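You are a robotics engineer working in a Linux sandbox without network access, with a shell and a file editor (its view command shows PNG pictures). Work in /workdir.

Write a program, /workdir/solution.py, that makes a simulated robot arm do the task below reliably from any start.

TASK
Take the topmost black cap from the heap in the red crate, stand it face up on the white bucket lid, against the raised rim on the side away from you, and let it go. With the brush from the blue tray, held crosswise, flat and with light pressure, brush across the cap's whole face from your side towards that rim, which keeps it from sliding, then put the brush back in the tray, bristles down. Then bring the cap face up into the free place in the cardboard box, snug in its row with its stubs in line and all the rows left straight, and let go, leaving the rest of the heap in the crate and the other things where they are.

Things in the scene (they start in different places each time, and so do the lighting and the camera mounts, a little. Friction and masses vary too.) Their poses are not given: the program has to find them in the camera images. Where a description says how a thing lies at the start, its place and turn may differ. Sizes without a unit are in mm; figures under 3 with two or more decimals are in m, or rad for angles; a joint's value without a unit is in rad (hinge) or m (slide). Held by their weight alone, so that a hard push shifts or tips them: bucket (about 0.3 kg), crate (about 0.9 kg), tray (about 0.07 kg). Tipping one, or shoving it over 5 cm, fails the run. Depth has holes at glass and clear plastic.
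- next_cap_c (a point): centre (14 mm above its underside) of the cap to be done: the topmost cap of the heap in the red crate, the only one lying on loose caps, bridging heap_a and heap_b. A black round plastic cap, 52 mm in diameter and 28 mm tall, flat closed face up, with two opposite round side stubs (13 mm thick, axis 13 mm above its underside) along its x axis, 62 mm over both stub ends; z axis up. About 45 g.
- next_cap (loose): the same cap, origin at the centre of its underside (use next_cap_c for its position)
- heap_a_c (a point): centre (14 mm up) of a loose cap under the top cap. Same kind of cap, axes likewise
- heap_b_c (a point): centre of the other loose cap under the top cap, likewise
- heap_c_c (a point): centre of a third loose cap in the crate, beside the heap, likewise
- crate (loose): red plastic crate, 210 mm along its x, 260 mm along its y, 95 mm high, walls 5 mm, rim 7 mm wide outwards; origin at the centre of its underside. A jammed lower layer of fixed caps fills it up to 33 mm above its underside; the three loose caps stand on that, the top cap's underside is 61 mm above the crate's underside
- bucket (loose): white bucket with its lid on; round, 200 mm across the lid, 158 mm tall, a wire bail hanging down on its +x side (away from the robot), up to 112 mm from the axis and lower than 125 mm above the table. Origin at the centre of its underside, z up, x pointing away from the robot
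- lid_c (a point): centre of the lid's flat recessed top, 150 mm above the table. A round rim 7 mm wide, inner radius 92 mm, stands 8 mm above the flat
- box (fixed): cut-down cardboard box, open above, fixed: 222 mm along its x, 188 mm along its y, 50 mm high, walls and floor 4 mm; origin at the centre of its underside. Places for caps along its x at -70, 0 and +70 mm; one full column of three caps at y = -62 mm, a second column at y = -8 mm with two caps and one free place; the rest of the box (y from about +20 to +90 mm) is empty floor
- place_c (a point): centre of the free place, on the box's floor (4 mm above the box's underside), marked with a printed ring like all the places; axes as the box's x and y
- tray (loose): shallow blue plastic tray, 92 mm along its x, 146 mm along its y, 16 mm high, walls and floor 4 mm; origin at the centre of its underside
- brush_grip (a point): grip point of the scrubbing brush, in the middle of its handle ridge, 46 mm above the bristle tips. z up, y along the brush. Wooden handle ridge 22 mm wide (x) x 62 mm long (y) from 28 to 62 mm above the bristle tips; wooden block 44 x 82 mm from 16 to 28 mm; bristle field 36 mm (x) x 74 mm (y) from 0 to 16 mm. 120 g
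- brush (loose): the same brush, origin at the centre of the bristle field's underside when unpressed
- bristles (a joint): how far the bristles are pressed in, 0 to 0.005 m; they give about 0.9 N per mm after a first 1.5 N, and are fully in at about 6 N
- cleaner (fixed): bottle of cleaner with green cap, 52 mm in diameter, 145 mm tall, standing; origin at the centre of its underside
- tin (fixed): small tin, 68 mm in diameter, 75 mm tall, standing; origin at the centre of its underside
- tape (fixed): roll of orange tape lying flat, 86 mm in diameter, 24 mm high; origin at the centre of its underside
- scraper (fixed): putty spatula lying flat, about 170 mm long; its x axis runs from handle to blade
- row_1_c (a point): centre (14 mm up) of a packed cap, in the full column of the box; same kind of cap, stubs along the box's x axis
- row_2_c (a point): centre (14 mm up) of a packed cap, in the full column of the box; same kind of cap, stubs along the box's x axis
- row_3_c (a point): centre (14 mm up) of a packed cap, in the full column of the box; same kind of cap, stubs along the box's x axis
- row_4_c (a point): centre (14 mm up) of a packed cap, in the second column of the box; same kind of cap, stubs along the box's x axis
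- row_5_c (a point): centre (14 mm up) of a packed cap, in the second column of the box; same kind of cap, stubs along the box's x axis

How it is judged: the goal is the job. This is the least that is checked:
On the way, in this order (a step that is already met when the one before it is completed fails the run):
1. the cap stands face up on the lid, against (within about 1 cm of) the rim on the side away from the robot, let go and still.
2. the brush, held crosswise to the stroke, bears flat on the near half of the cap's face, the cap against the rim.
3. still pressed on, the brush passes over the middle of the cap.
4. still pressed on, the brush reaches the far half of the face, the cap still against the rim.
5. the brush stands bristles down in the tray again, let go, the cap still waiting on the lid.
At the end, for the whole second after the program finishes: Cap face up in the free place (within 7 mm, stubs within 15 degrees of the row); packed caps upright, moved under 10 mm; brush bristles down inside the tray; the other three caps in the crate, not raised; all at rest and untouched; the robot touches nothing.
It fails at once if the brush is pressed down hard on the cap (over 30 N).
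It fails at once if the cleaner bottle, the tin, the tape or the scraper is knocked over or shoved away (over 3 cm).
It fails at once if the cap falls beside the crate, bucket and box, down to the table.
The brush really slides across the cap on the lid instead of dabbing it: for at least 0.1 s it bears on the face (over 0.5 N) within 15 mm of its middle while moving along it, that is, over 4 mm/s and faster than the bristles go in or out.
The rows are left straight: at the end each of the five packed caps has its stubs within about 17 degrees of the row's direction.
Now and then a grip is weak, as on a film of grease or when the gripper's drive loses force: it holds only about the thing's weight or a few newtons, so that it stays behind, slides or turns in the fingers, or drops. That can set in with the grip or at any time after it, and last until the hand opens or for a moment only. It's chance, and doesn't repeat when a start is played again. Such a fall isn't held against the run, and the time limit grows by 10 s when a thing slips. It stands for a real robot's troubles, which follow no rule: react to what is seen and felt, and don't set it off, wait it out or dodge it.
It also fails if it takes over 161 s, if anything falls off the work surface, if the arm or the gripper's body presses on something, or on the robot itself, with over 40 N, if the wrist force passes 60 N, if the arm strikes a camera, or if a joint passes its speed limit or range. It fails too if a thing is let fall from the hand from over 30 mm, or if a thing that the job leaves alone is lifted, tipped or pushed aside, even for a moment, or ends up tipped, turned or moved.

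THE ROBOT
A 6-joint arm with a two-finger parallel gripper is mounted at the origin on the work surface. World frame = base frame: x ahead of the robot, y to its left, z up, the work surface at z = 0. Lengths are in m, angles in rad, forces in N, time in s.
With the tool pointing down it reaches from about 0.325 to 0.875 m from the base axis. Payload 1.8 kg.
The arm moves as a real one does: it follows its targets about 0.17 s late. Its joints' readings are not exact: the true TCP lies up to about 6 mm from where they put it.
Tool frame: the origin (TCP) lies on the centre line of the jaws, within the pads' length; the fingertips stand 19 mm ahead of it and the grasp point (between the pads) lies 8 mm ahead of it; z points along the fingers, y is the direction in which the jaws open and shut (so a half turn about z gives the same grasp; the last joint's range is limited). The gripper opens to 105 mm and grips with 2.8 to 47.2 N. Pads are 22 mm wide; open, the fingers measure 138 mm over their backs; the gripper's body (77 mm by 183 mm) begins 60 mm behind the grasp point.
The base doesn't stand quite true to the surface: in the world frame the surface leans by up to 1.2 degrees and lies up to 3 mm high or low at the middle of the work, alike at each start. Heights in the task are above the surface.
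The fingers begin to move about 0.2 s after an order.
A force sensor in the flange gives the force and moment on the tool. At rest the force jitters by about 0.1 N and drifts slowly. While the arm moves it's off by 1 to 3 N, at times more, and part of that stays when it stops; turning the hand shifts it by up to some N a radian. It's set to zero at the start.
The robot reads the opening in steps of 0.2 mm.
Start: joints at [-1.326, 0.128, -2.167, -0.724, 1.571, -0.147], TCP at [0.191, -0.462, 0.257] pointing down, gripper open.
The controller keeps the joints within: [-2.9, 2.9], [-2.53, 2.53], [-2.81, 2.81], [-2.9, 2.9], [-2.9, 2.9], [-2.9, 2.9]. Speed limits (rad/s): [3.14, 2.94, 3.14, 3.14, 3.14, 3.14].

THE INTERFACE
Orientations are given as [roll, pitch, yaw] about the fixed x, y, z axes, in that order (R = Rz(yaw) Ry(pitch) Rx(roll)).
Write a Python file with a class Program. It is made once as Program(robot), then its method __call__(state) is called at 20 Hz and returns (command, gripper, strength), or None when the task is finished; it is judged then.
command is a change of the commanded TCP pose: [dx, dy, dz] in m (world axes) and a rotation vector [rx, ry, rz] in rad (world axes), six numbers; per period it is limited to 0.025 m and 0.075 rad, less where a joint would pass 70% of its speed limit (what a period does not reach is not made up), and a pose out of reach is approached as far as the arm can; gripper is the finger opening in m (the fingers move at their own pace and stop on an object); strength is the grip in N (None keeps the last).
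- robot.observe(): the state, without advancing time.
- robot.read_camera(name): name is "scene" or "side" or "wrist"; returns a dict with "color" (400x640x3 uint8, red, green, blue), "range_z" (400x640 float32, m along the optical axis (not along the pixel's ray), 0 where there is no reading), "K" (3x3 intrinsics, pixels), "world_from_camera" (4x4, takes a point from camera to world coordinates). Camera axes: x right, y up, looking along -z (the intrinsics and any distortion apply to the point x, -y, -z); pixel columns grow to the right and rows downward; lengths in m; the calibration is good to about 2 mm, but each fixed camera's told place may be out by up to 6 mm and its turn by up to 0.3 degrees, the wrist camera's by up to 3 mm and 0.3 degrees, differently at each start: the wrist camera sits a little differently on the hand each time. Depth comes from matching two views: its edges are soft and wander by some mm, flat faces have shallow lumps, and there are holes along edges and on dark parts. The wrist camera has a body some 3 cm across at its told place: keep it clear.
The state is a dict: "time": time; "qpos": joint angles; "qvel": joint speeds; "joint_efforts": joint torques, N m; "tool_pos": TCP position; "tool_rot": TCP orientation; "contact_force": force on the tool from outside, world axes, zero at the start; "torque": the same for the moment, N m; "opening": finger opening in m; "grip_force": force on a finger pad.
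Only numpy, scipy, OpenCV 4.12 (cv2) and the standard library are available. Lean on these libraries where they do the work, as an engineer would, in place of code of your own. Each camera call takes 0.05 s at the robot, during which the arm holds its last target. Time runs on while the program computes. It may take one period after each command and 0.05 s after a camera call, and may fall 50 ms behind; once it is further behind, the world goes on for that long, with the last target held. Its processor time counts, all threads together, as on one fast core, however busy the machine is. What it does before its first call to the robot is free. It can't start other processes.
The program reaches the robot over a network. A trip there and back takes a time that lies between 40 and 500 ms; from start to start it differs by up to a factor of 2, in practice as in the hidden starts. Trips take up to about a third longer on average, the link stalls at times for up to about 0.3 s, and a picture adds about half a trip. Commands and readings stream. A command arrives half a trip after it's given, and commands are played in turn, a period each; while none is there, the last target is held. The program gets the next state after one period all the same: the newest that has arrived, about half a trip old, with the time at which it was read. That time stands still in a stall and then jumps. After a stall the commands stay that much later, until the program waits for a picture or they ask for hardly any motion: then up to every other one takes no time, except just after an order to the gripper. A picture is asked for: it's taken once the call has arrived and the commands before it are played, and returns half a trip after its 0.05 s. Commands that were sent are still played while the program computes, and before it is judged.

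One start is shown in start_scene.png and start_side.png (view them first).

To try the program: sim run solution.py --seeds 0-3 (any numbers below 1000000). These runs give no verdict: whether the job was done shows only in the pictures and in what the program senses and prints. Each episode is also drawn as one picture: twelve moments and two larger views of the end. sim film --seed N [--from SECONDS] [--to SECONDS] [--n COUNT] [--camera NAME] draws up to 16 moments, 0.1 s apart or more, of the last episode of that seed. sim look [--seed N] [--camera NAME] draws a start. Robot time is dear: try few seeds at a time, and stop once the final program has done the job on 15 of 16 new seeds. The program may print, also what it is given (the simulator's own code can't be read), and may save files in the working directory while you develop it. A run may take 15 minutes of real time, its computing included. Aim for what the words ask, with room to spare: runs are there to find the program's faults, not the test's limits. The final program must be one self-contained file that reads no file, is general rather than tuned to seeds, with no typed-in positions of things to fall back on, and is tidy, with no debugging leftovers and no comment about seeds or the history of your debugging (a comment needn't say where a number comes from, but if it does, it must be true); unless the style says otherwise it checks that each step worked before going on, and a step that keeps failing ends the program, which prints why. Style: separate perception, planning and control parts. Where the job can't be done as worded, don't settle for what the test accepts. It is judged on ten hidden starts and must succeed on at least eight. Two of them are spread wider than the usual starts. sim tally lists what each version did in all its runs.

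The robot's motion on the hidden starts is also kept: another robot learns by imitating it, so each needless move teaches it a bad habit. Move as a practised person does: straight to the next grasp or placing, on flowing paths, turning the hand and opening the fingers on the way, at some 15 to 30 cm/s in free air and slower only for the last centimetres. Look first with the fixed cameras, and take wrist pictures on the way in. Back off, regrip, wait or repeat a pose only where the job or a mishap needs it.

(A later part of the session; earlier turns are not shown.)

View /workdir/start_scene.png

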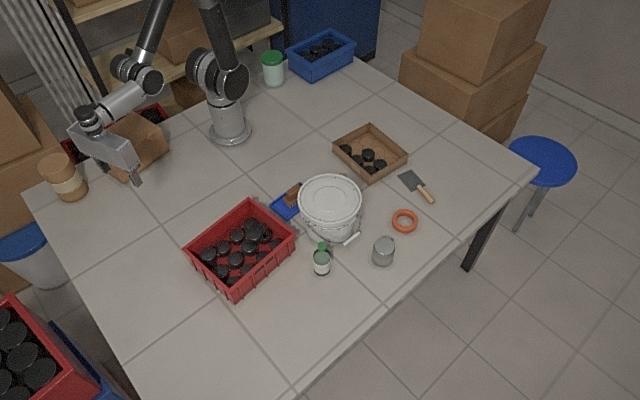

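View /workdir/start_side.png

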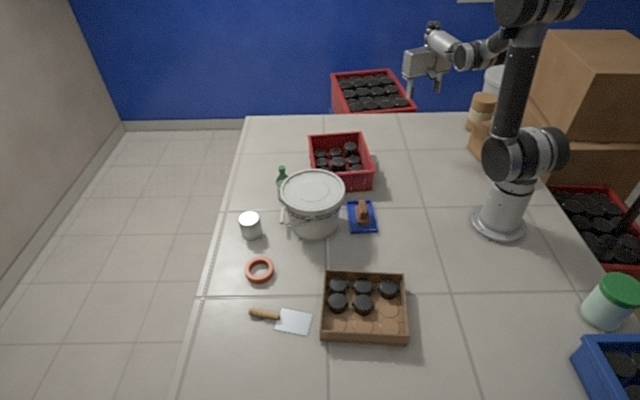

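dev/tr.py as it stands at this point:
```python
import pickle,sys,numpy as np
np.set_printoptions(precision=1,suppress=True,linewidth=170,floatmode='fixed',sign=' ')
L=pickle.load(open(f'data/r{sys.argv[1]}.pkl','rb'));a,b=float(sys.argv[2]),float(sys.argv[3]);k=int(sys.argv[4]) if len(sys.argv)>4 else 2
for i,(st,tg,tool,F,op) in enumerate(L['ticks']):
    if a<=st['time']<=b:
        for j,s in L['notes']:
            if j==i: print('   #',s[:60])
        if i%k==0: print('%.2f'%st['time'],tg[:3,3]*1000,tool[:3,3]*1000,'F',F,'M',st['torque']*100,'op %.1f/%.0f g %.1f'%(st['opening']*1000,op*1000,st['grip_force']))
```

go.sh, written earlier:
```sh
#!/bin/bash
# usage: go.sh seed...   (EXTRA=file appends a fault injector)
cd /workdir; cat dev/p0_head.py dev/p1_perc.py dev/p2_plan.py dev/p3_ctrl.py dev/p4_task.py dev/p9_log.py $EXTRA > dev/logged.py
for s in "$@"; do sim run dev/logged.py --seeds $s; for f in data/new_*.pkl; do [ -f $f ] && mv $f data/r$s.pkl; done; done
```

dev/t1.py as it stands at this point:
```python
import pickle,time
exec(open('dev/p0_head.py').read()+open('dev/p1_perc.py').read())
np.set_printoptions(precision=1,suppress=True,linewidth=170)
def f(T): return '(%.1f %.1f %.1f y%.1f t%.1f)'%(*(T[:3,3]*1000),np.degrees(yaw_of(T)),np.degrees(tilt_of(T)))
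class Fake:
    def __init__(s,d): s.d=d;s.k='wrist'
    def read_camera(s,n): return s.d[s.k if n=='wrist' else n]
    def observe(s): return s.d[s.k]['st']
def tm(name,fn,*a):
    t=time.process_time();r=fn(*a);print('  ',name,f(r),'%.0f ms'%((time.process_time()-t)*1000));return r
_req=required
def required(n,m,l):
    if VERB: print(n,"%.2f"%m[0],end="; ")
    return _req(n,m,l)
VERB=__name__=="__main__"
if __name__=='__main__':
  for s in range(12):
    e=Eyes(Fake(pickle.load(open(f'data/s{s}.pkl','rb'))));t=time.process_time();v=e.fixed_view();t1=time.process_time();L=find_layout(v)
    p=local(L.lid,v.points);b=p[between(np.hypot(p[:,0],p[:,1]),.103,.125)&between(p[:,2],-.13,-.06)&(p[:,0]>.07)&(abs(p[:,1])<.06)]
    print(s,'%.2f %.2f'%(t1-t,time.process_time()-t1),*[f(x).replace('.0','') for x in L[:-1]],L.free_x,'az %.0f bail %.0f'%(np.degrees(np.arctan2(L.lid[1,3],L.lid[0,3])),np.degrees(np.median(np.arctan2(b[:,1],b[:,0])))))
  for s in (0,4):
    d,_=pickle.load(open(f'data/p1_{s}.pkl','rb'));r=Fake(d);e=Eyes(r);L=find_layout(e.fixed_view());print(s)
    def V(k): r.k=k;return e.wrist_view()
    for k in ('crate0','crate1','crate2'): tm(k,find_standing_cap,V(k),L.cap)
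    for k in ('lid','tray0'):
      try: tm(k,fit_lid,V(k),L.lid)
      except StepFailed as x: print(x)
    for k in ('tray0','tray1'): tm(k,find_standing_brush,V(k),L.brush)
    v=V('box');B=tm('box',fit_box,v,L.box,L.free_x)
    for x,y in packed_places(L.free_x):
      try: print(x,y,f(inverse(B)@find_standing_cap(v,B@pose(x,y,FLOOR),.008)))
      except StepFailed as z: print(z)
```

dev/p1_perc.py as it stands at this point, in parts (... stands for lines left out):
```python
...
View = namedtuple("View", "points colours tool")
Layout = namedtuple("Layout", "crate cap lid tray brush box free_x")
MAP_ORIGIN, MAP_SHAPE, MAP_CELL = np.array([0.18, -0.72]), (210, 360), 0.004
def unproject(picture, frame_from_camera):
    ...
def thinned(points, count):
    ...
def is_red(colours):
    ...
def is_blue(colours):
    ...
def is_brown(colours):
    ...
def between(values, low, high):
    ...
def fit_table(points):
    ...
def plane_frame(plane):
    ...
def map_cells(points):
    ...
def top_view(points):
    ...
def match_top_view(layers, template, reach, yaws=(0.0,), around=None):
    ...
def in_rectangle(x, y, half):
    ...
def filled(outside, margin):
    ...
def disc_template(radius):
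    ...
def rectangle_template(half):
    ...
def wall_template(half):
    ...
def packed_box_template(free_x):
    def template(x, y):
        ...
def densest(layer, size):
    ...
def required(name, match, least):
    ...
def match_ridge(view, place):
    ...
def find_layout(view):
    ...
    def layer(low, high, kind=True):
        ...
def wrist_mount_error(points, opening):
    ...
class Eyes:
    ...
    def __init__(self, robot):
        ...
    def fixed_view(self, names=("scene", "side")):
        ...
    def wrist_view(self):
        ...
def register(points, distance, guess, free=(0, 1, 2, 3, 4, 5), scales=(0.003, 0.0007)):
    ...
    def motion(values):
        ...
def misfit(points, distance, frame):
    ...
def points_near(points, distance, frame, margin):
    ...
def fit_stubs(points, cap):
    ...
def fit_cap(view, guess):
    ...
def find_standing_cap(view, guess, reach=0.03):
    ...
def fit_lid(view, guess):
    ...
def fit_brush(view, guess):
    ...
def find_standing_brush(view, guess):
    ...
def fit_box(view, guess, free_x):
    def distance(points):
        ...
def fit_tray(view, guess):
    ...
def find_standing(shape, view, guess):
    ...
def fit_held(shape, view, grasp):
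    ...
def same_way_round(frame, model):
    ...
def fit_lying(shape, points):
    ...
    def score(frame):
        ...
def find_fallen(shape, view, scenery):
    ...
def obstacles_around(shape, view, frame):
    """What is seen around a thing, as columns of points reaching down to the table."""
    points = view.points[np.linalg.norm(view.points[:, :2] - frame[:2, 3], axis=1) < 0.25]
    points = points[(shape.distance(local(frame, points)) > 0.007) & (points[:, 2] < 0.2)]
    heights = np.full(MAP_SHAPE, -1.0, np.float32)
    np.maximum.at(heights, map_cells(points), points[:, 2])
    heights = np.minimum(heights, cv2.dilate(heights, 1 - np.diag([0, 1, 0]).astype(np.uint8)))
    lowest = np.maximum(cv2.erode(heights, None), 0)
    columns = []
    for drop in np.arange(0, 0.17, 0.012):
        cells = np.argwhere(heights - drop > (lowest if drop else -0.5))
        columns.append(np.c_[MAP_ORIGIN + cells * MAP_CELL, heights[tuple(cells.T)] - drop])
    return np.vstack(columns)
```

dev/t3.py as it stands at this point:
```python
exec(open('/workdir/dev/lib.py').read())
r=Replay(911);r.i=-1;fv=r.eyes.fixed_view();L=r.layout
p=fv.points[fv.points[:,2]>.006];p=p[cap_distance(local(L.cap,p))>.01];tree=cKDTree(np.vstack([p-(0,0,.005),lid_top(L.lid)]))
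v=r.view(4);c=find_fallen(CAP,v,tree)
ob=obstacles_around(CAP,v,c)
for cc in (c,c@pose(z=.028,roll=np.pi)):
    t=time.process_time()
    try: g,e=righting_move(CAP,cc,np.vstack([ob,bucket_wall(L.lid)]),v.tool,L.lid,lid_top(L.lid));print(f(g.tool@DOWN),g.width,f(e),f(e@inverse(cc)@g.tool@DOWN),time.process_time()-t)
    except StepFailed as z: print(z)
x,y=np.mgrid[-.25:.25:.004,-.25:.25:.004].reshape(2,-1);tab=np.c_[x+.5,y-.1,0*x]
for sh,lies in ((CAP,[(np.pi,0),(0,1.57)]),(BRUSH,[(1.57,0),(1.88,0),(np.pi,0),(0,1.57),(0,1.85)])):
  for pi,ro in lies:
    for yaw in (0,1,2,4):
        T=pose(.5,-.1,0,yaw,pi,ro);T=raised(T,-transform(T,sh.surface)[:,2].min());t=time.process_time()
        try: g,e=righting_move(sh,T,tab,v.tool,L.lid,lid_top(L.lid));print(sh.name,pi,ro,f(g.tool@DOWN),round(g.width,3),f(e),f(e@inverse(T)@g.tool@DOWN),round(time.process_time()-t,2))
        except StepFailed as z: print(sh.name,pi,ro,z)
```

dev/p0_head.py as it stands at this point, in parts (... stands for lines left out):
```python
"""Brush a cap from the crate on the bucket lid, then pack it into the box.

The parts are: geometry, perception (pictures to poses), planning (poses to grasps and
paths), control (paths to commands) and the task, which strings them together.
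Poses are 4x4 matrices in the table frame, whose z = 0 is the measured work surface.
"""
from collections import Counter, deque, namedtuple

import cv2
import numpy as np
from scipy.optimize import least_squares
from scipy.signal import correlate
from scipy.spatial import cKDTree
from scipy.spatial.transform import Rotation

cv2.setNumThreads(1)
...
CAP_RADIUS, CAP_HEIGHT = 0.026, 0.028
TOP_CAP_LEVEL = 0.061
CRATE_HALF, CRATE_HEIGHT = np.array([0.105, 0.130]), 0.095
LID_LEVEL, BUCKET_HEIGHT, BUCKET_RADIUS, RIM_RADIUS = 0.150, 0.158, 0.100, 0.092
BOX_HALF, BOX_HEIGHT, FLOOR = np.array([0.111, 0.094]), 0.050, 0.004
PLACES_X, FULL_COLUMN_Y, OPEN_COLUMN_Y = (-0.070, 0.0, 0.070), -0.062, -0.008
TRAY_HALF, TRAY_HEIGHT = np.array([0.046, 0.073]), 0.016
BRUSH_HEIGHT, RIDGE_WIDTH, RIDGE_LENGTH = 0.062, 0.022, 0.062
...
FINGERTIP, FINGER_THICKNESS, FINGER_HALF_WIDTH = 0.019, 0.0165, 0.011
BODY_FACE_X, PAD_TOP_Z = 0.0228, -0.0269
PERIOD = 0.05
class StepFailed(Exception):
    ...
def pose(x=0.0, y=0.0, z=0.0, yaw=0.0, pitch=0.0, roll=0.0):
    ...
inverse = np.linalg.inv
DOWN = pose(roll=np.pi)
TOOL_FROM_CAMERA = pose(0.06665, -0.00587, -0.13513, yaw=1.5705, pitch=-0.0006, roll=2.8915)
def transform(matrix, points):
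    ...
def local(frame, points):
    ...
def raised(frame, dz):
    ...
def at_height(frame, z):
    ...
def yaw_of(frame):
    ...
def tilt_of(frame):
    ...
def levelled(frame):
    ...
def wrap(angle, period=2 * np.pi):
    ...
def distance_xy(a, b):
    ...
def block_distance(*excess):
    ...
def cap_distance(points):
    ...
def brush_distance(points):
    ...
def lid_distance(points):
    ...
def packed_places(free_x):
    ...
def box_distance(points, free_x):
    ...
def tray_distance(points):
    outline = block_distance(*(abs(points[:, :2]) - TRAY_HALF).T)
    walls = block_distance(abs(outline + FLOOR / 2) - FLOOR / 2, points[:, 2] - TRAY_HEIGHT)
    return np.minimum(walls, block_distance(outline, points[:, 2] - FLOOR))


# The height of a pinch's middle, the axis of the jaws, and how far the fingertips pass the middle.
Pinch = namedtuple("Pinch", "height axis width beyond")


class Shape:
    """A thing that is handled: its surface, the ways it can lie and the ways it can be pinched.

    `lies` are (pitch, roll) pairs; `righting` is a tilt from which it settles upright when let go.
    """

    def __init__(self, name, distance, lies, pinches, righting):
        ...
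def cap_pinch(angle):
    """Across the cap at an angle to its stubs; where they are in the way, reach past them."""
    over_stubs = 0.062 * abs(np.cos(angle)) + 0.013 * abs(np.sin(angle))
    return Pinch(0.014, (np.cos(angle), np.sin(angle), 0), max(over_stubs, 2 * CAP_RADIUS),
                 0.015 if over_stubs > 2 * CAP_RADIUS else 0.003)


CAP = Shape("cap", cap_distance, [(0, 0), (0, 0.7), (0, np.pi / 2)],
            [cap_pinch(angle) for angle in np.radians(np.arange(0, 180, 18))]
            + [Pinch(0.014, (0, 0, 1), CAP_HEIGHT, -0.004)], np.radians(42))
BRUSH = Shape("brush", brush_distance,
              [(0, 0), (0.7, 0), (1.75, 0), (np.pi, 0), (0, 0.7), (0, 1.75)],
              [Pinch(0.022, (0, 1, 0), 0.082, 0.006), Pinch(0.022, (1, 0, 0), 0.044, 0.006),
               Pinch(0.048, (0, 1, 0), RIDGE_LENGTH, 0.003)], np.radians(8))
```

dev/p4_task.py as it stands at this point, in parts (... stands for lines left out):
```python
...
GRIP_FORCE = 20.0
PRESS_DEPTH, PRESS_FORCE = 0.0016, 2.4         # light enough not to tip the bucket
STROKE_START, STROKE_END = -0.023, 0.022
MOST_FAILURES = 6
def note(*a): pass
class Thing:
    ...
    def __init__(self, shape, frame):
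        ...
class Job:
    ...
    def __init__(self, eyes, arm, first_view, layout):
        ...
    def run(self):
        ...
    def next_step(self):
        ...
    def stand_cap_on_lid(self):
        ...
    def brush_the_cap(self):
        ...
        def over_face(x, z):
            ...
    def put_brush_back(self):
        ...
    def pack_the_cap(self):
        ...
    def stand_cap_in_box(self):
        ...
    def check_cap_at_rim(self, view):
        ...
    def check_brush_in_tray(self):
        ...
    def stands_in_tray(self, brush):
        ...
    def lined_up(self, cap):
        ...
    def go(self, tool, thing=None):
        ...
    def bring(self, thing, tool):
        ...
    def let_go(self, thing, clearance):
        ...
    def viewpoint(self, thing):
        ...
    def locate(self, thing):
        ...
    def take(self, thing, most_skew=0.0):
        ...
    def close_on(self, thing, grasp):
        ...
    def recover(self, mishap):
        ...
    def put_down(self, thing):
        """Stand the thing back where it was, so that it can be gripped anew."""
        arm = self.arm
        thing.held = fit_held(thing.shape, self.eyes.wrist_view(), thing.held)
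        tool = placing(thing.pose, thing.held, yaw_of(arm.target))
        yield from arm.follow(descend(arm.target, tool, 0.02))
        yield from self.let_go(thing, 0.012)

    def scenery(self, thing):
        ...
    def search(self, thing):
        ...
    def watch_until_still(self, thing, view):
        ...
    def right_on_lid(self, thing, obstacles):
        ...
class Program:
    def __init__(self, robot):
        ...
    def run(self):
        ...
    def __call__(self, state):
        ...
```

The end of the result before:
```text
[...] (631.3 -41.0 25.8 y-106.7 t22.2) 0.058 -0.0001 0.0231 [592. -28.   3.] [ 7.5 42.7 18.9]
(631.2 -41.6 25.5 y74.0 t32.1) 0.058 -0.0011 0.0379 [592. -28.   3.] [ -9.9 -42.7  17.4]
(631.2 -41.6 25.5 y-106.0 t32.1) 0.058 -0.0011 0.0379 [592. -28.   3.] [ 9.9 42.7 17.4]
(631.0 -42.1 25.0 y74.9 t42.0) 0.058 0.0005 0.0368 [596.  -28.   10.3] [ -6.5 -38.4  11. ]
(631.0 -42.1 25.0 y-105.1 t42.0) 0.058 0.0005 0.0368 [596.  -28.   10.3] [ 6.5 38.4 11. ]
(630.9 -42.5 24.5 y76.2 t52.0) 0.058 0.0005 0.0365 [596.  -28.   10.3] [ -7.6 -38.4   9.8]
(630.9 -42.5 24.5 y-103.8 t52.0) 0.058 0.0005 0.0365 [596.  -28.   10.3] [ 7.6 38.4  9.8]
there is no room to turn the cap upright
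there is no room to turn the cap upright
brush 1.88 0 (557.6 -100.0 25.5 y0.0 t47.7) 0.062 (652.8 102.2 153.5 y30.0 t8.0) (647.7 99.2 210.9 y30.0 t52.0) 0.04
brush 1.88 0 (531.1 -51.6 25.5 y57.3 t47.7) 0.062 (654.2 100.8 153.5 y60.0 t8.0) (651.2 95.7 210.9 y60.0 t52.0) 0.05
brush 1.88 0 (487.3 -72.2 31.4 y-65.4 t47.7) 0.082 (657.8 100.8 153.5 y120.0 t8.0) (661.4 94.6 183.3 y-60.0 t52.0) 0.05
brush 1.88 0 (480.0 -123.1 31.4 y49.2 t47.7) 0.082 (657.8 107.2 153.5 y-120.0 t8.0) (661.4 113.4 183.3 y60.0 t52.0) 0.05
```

```bash
cd /workdir; python3 - <<'E'
s=open('dev/p1_perc.py').read()
s=s.replace('''    points = points[(shape.distance(local(frame, points)) > 0.007) & (points[:, 2] < 0.2)]
''','''    points = points[points[:, 2] < 0.2]
    close = shape.distance(local(frame, points)) < 0.04
    rays = (view.tool @ TOOL_FROM_CAMERA)[:3, 3] - points[close]
    rays /= np.linalg.norm(rays, axis=1)[:, None]
    own = np.min([shape.distance(local(frame, points[close] + back * rays))
                  for back in np.arange(0, 0.04, 0.008)], axis=0) < 0.005   # with its blurred edge
    points = np.vstack([points[~close], points[close][~own]])
''')
open('dev/p1_perc.py','w').write(s)
E
python3 dev/t3.py | head -2
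cat > dev/i2.py <<'E'

# dev: after the cap is on the lid, pretend it is upside down, so that it gets turned over twice and photographed
def _flip(self):
    cap=self.cap;self.cap_at_rim=False
    for k in range(2):
        view=yield from self.locate(cap)
        if k==0: cap.pose=cap.pose@pose(z=.028,roll=np.pi); up=None
        elif cap.pose[:3,2]@up<0: cap.pose=cap.pose@pose(z=.028,roll=np.pi)
        ob=np.vstack([obstacles_around(CAP,view,cap.pose),bucket_wall(self.lid)])
        yield from self.right_on_lid(cap,ob); up=cap.pose[:3,2]
    view=yield from self.locate(cap)
    yield from self.go(raised(self.arm.target,-.02)); self.eyes.wrist_view()
    self.packed=True
_flip.__name__='flip'
Job.brush_the_cap=_flip
E
EXTRA=dev/i2.py dev/go.sh 1; python3 -c "
exec(open('dev/lib.py').read());sheet(1)"
```

View /workdir/pics/a.png

```text
(631.3 -41.0 25.8 y73.3 t22.2) 0.05780026193104889 (655.3 110.9 163.9 y-26.2 t29.9) (655.7 106.5 179.1 y96.0 t40.1) 0.37190856299999986
(631.5 -40.3 26.0 y-107.4 t12.4) 0.05780026193104888 (655.4 90.1 176.9 y-1.4 t88.1) (655.7 103.2 181.3 y-92.1 t12.4) 0.6626283280000003
seed 1: ran (39.58 s, 2.78 s of it while the program computed)
  peaks (forces smoothed over 0.04 s; joint_speed as a share of its limit): {'wrist_N': 9.61, 'joint_speed': 0.38}
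  printed:
    3.8 located cap (478.2 -211.7 58.9 y3.8 t0.5)
    3.8 grasp (478.4 -211.9 90.9 y3.8 t0.5) 0.0720 0.0120
    9.3 held (-1.8 -0.6 -33.9 y-0.2 t0.3) (-1.4 -0.2 -33.9 y0.0 t0.1)
    9.3 lid (694.9 -47.8 147.3 y0.0 t0.3)
    12.3 located cap (760.4 -45.9 146.4 y-91.2 t0.5)
    12.3 s, flip: there is no room to turn the cap upright.
    13.6 s, stand cap on lid: the cap is not to be seen.
    15.1 found (760.8 -46.1 146.3 y-91.4 t0.3)
    16.6 watch (760.7 -46.2 146.3 y-91.0 t0.3)
    16.6 located cap (760.7 -46.2 146.3 y-91.0 t0.3)
    16.6 grasp (760.9 -46.2 178.3 y-91.0 t0.3) 0.0720 0.0044
    19.8 held (-0.6 -0.3 -33.4 y-0.0 t0.1) (-0.5 -0.1 -33.3 y1.1 t0.3)
    19.8 lid (696.8 -48.0 147.2 y0.0 t0.3)
    22.7 located cap (762.4 -48.3 146.4 y-91.2 t0.3)
    22.7 s, flip: there is no room to turn the cap upright.
    24.0 watch (762.2 -48.5 146.3 y-90.9 t0.1)
    24.0 located cap (762.2 -48.5 146.3 y-90.9 t0.1)
    24.0 grasp (762.3 -48.6 178.3 y-90.9 t0.1) 0.0720 0.0045
    27.2 held (1.2 -0.4 -33.4 y-0.1 t0.1) (1.3 -0.1 -33.4 y0.3 t0.4)
    27.2 lid (698.0 -48.0 147.2 y0.0 t0.3)
    30.2 located cap (764.0 -48.4 146.3 y-91.2 t0.6)
    30.2 righting (763.9 -48.7 176.3 y-91.2 t0.6) 0.0520 (678.0 -48.3 176.5 y-106.4 t0.8) (678.0 -48.3 178.5 y-106.4 t0.8)
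    33.3 s, flip: the grip went weak.
    33.3 s, stand cap on lid: the cap is not to be seen in the hand.
    33.3 s, stand cap on lid: the cap is not to be seen in the hand.
    33.3 s, stand cap on lid: the cap is not to be seen in the hand.
    33.3 s, stand cap on lid: the cap is not to be seen in the hand.
    33.3 s, stand cap on lid: the cap is not to be seen in the hand.
    Stopped: 'stand cap on lid' failed 6 times.
seed 1 drawn, picture: /workdir/pics/film_22_1.png
1 run
```

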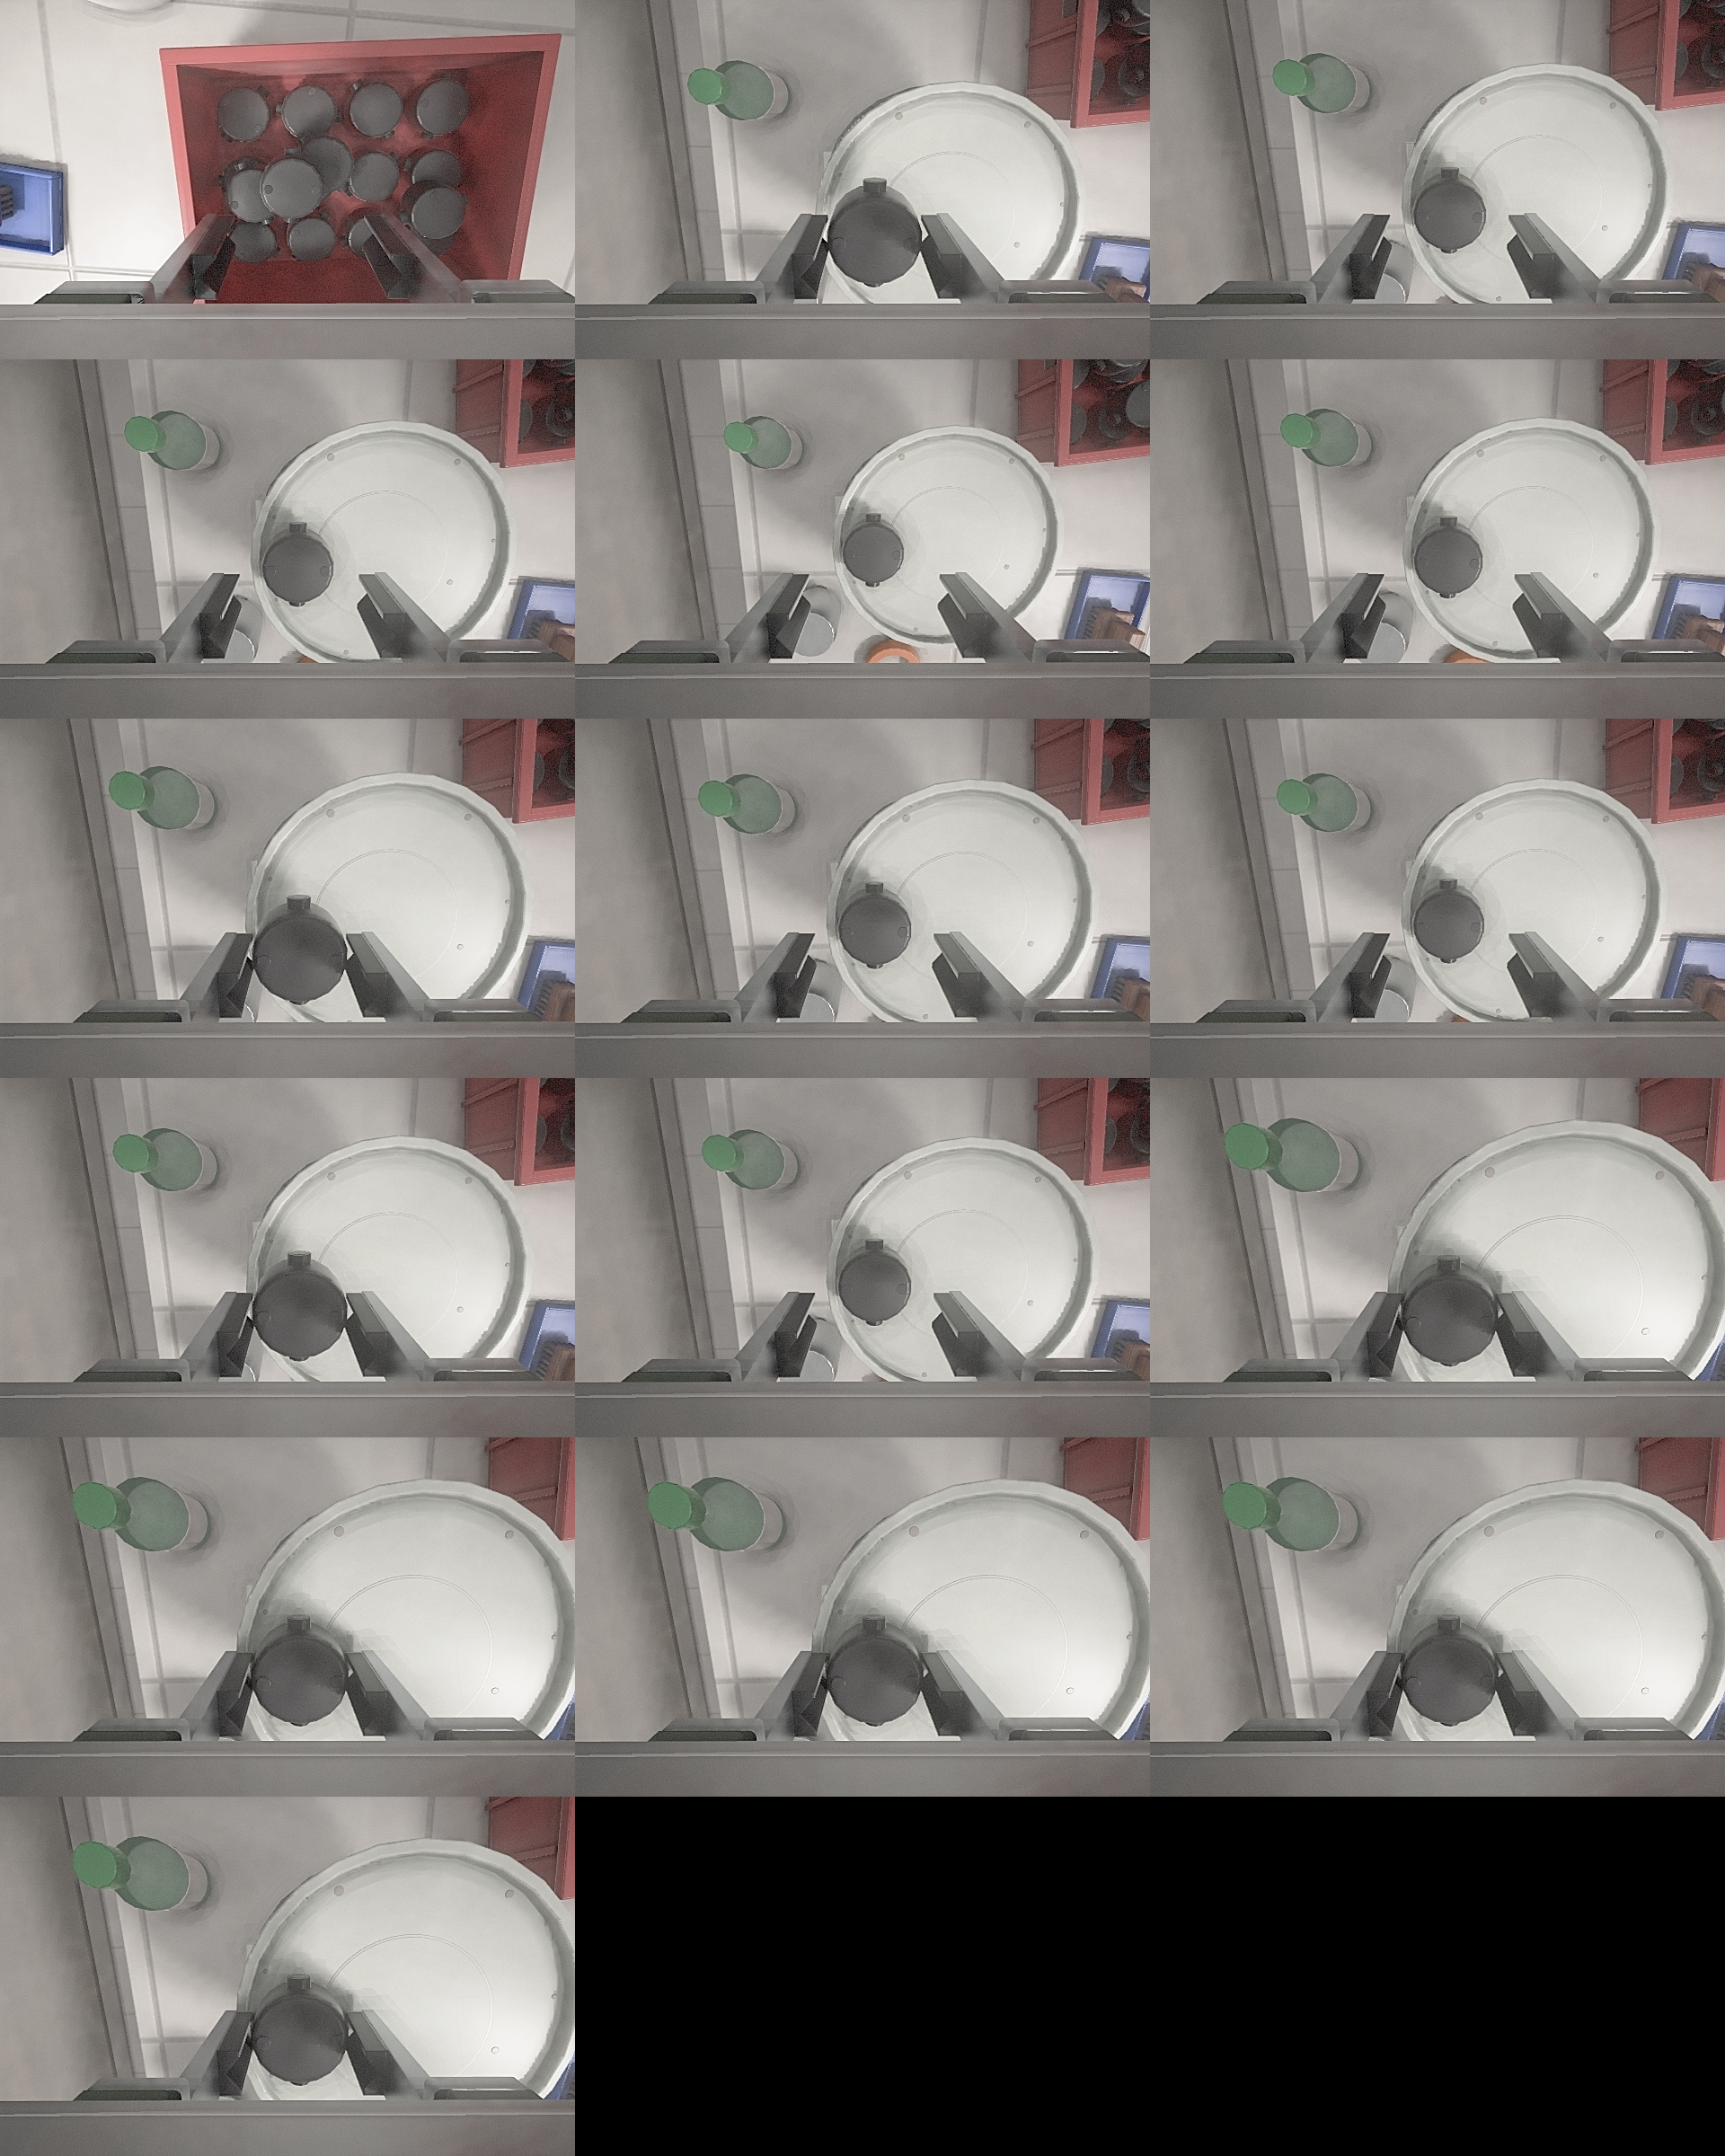

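```bash
cd /workdir; python3 dev/tr.py 1 10.3 12.4 2 | cut -c1-130; python3 - <<'E'
s=open('dev/p0_head.py').read()
s=s.replace("+ [Pinch(0.014, (0, 0, 1), CAP_HEIGHT, -0.004)], np.radians(42))","+ [Pinch(0.014, (0, 1, 0), 2 * CAP_RADIUS, -0.002),\n               Pinch(0.014, (0, 0, 1), CAP_HEIGHT, -0.004)], np.radians(42))")
open('dev/p0_head.py','w').write(s)
s=open('dev/p4_task.py').read()
s=s.replace('''        thing.held = fit_held(thing.shape, self.eyes.wrist_view(), thing.held)
        tool = placing''','''        with suppress(StepFailed):
            thing.held = fit_held(thing.shape, self.eyes.wrist_view(), thing.held)
        tool = placing''')
open('dev/p4_task.py','w').write(s)
s=open('dev/p0_head.py').read()
s=s.replace("namedtuple\n\nimport cv2","namedtuple\nfrom contextlib import suppress\n\nimport cv2")
open('dev/p0_head.py','w').write(s)
E
echo "rim_spot=lambda lid: spare_spot(lid)@pose(yaw=np.pi/2)" >> dev/i2.py; EXTRA=dev/i2.py dev/go.sh 3; python3 -c "
exec(open('dev/lib.py').read());sheet(3)"
```

View /workdir/pics/a.png

```text
10.43 [757.5 -49.4 208.5] [762.0 -50.7 225.0] F [-1.7 -0.7 -0.1] M [-0.0  2.3 -2.1] op 51.5/0 g 20.0
10.54 [756.7 -49.3 197.1] [762.2 -50.3 224.9] F [-1.8 -0.9 -0.3] M [ 0.3  3.0 -3.5] op 51.5/0 g 20.0
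10.62 [756.7 -49.3 190.8] [762.3 -50.2 224.8] F [-1.7 -0.8 -0.4] M [ 0.7  3.0 -2.1] op 51.5/0 g 20.0
10.73 [756.7 -49.3 187.8] [762.3 -50.2 224.8] F [-1.6 -0.8 -0.3] M [ 0.2  2.6 -2.0] op 51.5/0 g 20.0
10.82 [756.7 -49.3 184.8] [762.3 -50.2 224.8] F [-1.9 -0.7 -0.5] M [ 1.8  3.6 -3.4] op 51.5/0 g 20.0
10.92 [758.0 -49.3 182.4] [762.3 -50.2 224.6] F [-1.6 -0.7 -0.4] M [ 1.7  1.9 -2.7] op 51.5/0 g 20.0
10.98 [759.7 -49.3 181.7] [762.4 -50.2 224.0] F [-1.5 -0.9  0.6] M [ 0.7 -0.5 -2.1] op 51.5/0 g 20.0
11.11 [760.7 -49.3 181.4] [760.5 -49.6 217.0] F [-1.9 -0.7  0.5] M [-0.3  3.1 -2.9] op 51.5/0 g 20.0
11.22 [760.7 -49.3 181.4] [758.3 -48.5 205.7] F [-1.8 -0.3  0.3] M [-0.3  2.4 -2.9] op 51.5/0 g 20.0
11.29 [760.7 -49.3 181.4] [757.3 -48.0 197.7] F [-1.6 -0.6 -0.4] M [-0.0  2.0 -4.0] op 51.5/65 g 20.0
11.39 [760.7 -49.3 181.4] [756.7 -47.7 190.6] F [-1.2 -0.7 -0.9] M [-1.0  1.6 -3.0] op 51.5/65 g 20.0
11.53 [760.7 -49.3 181.4] [757.1 -47.6 186.8] F [-1.6 -1.2 -0.2] M [ 1.2  2.5 -3.3] op 51.5/65 g 20.0
11.63 [760.7 -49.3 182.1] [757.4 -47.6 184.4] F [-2.1 -0.8  0.1] M [ 0.6  2.6 -2.9] op 51.5/65 g 20.0
11.73 [760.7 -49.3 187.1] [757.0 -47.4 180.4] F [-2.8 -0.9  3.2] M [ 2.4 -2.9 -1.1] op 51.5/65 g 20.0
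11.82 [760.7 -49.3 196.4] [758.3 -47.6 180.3] F [-2.7 -0.8  2.8] M [ 1.8 11.3 -2.3] op 51.5/65 g 20.0
11.92 [760.6 -49.3 208.1] [759.2 -47.8 180.4] F [-2.2 -0.6 -0.1] M [ 0.7  2.5 -0.9] op 51.5/65 g 20.0
12.03 [760.6 -49.0 220.7] [760.0 -47.9 180.8] F [-1.4 -1.1 -0.6] M [ 0.4  1.4 -3.9] op 51.7/65 g 2.8
12.12 [760.5 -48.5 228.2] [760.7 -48.7 181.7] F [-1.4 -0.8 -0.1] M [-0.1  1.1 -2.9] op 62.3/65 g 0.0
12.24 [760.4 -47.8 230.3] [761.0 -49.8 182.2] F [-1.9 -0.7  0.4] M [-1.9  0.8 -2.7] op 65.1/65 g 0.0
   # 12.3 located cap (760.4 -45.9 146.4 y-91.2 t0.5)
seed 3: ran (110.02 s, 4.02 s of it while the program computed)
  peaks (forces smoothed over 0.04 s; joint_speed as a share of its limit): {'wrist_N': 10.98, 'joint_speed': 0.46}
  printed:
    3.8 located cap (521.7 -252.0 56.0 y70.3 t0.7)
    3.8 grasp (521.9 -252.3 88.0 y70.3 t0.7) 0.0720 0.0146
    7.9 s, stand cap on lid: the grip went weak.
    9.6 s, stand cap on lid: the hand lost what it held.
    9.6 parted (520.5 -251.5 49.7 y71.3 t1.9) (521.7 -252.0 56.0 y70.3 t0.7)
    10.4 located cap (520.2 -252.6 56.2 y71.5 t1.6)
    10.4 grasp (520.9 -252.0 88.2 y71.5 t1.6) 0.0720 0.0142
    16.7 held (0.2 0.8 -34.0 y-0.0 t0.2) (0.7 0.1 -34.1 y-0.2 t1.3)
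    16.7 lid (648.2 22.4 146.2 y0.0 t0.6)
    19.8 located cap (626.9 22.1 145.5 y-90.3 t0.6)
    19.8 righting (633.1 30.1 171.8 y54.1 t39.7) 0.0520 (622.7 9.4 175.2 y-23.5 t89.6) (623.4 10.9 185.5 y65.5 t50.4)
    30.4 watch (631.9 39.9 172.3 y-21.0 t91.3)
    30.4 watch (631.8 40.2 172.4 y-19.1 t91.8)
    30.4 located cap (631.8 40.2 172.4 y-19.1 t91.8)
    30.4 righting (629.2 39.0 182.4 y56.8 t49.2) 0.0520 (628.2 22.4 147.2 y30.0 t0.6) (624.1 12.7 173.4 y65.7 t40.4)
    40.7 s, flip: the cap is not to be seen.
    42.3 not here (628.2 22.4 270.0 y65.7 t0.0)
    44.8 not here (697.6 178.1 300.0 y14.3 t0.0)
    47.7 found (578.1 323.2 -20.6 y14.7 t88.0)
    51.2 s, stand cap on lid: the cap is not to be seen.
    54.4 not here (628.2 22.4 270.0 y-41.5 t0.0)
    57.1 not here (697.6 178.1 300.0 y14.3 t0.0)
    59.9 found (581.4 295.7 -20.2 y-160.2 t89.8)
    63.5 s, stand cap on lid: the cap is not to be seen.
    66.6 not here (628.2 22.4 270.0 y-39.2 t0.0)
    69.2 not here (697.6 178.1 300.0 y14.3 t0.0)
    72.1 not here (697.6 -178.1 300.0 y-14.3 t0.0)
    75.2 not here (406.9 103.9 300.0 y14.3 t0.0)
    77.6 not here (406.9 -103.9 300.0 y-14.3 t0.0)
    80.8 not here (307.3 286.3 300.0 y43.0 t0.0)
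    84.6 not here (307.3 -286.3 300.0 y-43.0 t0.0)
    89.6 not here (526.8 490.8 300.0 y43.0 t0.0)
    94.8 not here (526.8 -490.8 300.0 y-43.0 t0.0)
    94.8 s, stand cap on lid: the cap is nowhere to be seen.
    98.3 not here (628.2 22.4 270.0 y2.0 t0.0)
    100.8 not here (697.6 178.1 300.0 y14.3 t0.0)
    103.7 found (581.8 295.0 -20.2 y177.3 t89.6)
    107.3 s, stand cap on lid: the cap is not to be seen.
    Stopped: 'stand cap on lid' failed 6 times.
seed 3 drawn, picture: /workdir/pics/film_23_3.png
1 run
```

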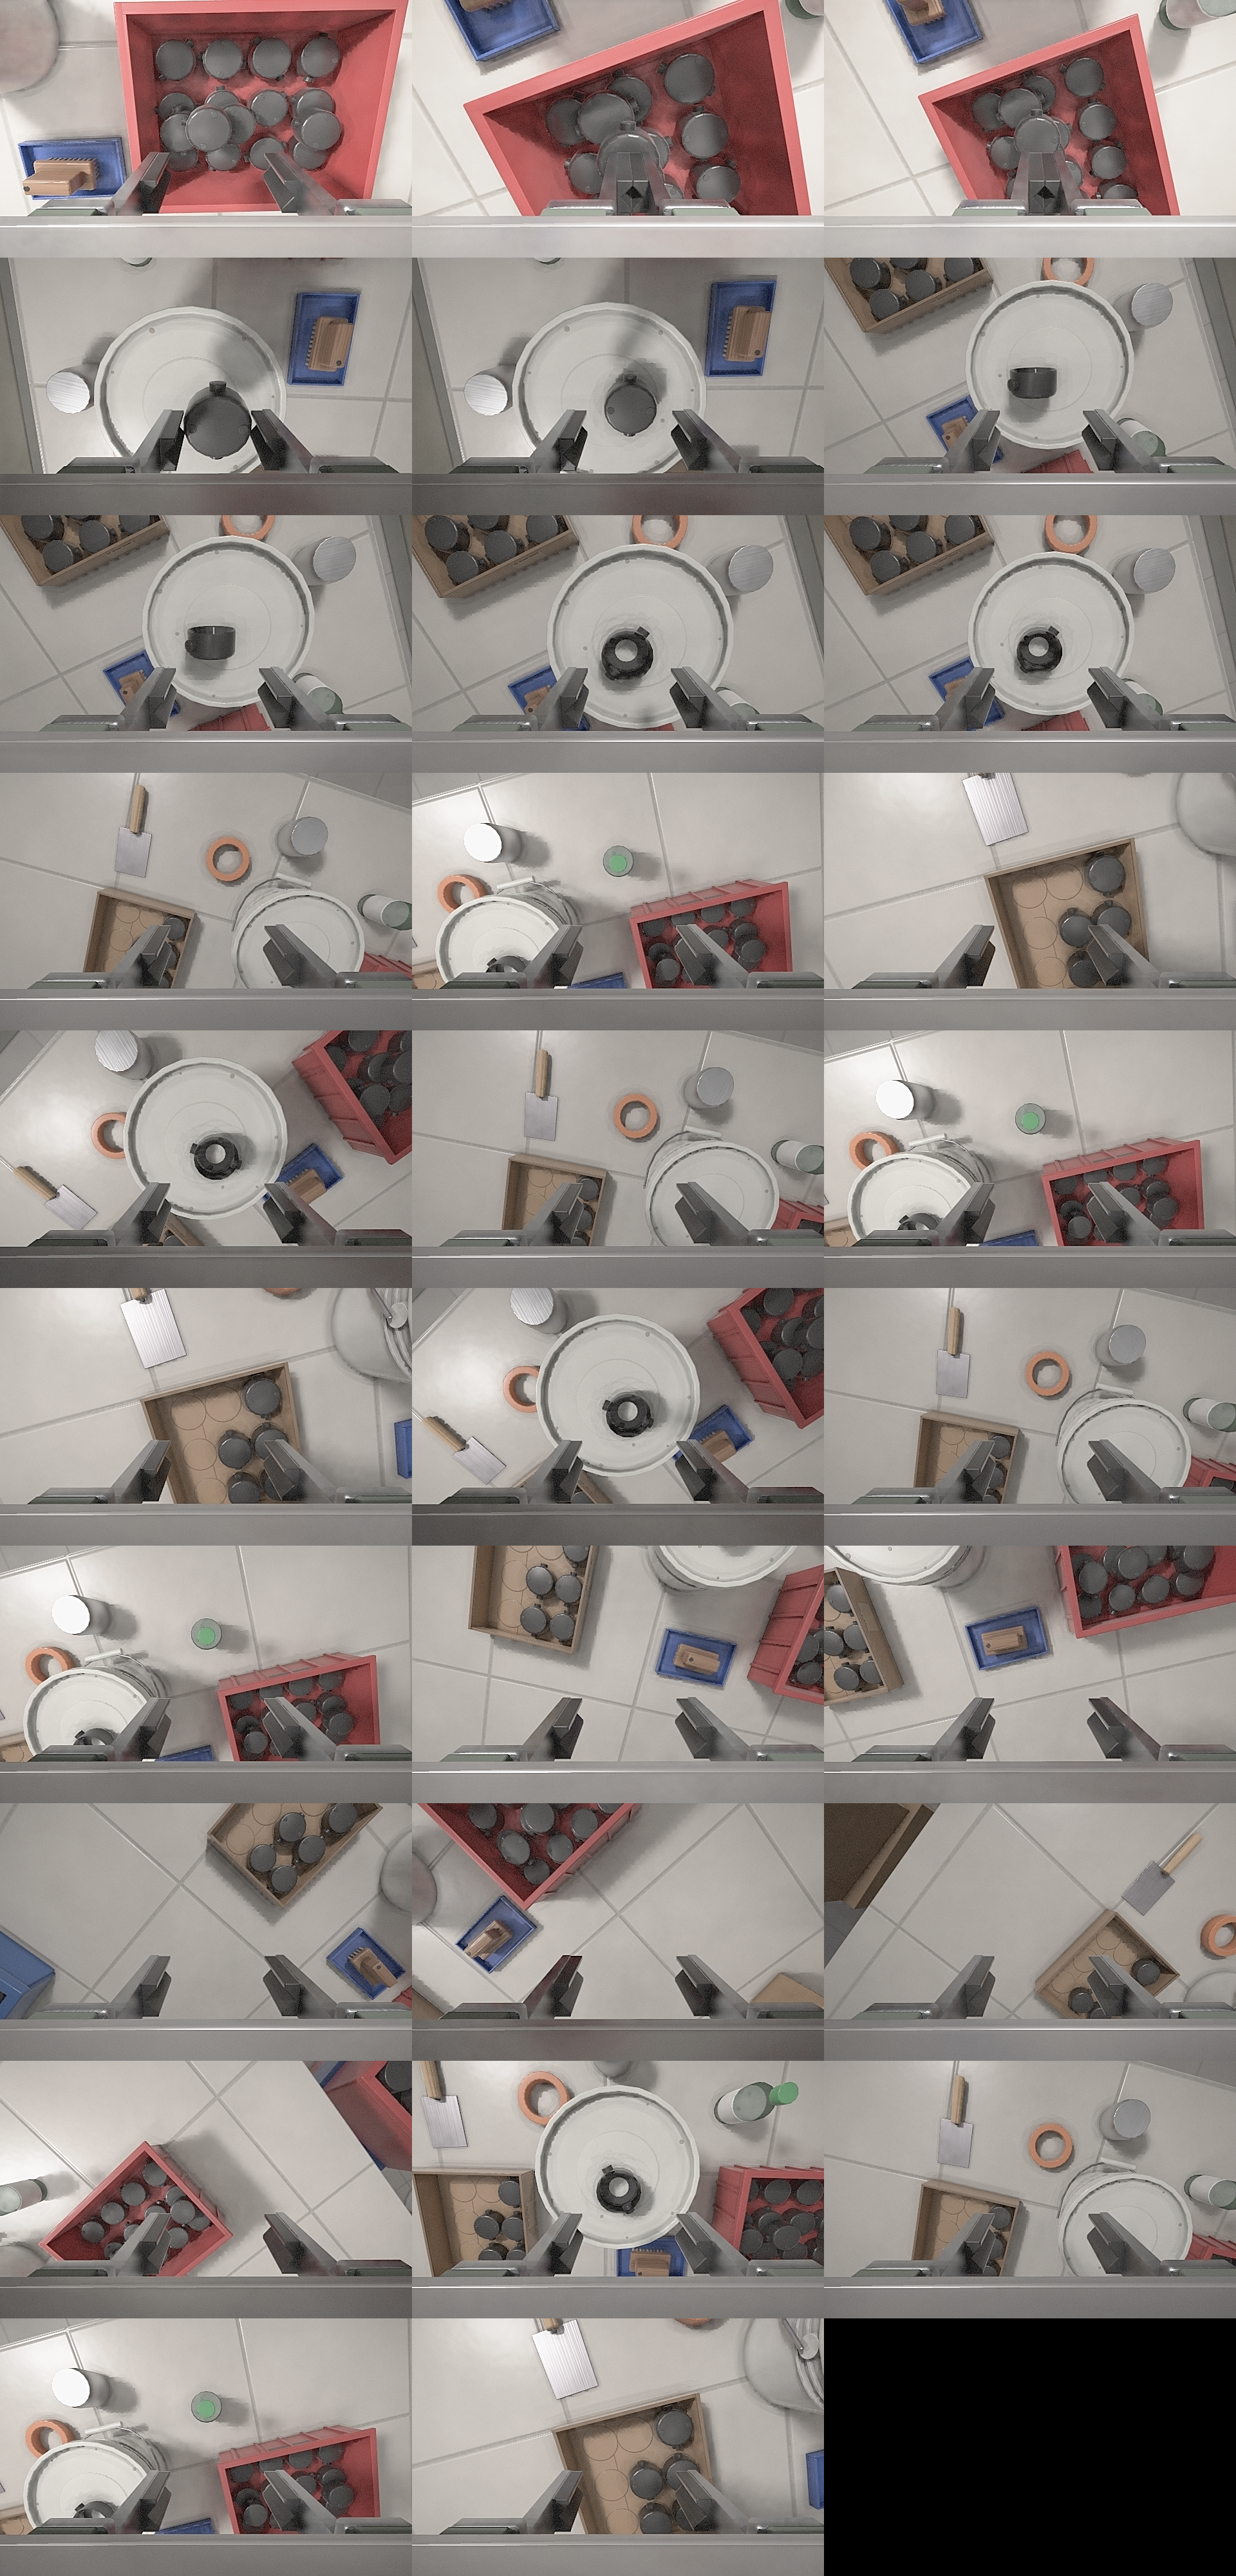

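```bash
cd /workdir; cp data/r3.pkl data/r903.pkl; python3 - <<'E'
exec(open('dev/lib.py').read())
r=Replay(903);L=r.L
def z(p,y,x,h=60):
    c=(255*(p['color'][y-h:y+h,x-h:x+h,::-1]/255)**.55).astype(np.uint8);d=p['range_z'][y-h:y+h,x-h:x+h];m=np.median(d)
    d=cv2.applyColorMap(np.clip((m-d+.015)/.07*255,0,255).astype(np.uint8),cv2.COLORMAP_TURBO)
    return cv2.resize(np.hstack([c,d]),(1000,500),interpolation=cv2.INTER_CUBIC)
v=r.view(9);p=v.points;k=(np.hypot(p[:,0]-.628,p[:,1]-.022)<.06)&(p[:,2]>.168);c=(p[k,:2].min(0)+p[k,:2].max(0))/2
(x,y),R=cv2.minEnclosingCircle((p[k&(p[:,2]>.172),:2]*1000).astype(np.float32));print(x,y,R);c=np.array([x,y])/1000
rr=np.hypot(*(p[:,:2]-c).T);k=rr<.04;im=np.full((500,1000,3),255,np.uint8);im[::100]=200;im[:,::100]=200
im[np.clip(((.180-p[k,2])*1e4).astype(int),0,499),(rr[k]*2e4).astype(int)]=0
v=r.view(8);cap=pose(.6318,.0402,.1724);p=v.points;p=p[(np.hypot(p[:,0]-.635,p[:,1]-.05)<.05)&(p[:,2]>.15)]
cv2.imwrite('pics/a.png',np.vstack([np.hstack([z(L['pics'][9],212,335),z(L['pics'][8],198,326)]),np.hstack([cv2.erode(im,np.ones((2,2))),z(L['pics'][10],212,335)])]))
E
```

View /workdir/pics/a.png

```text
0.0 0.0 0.0
```

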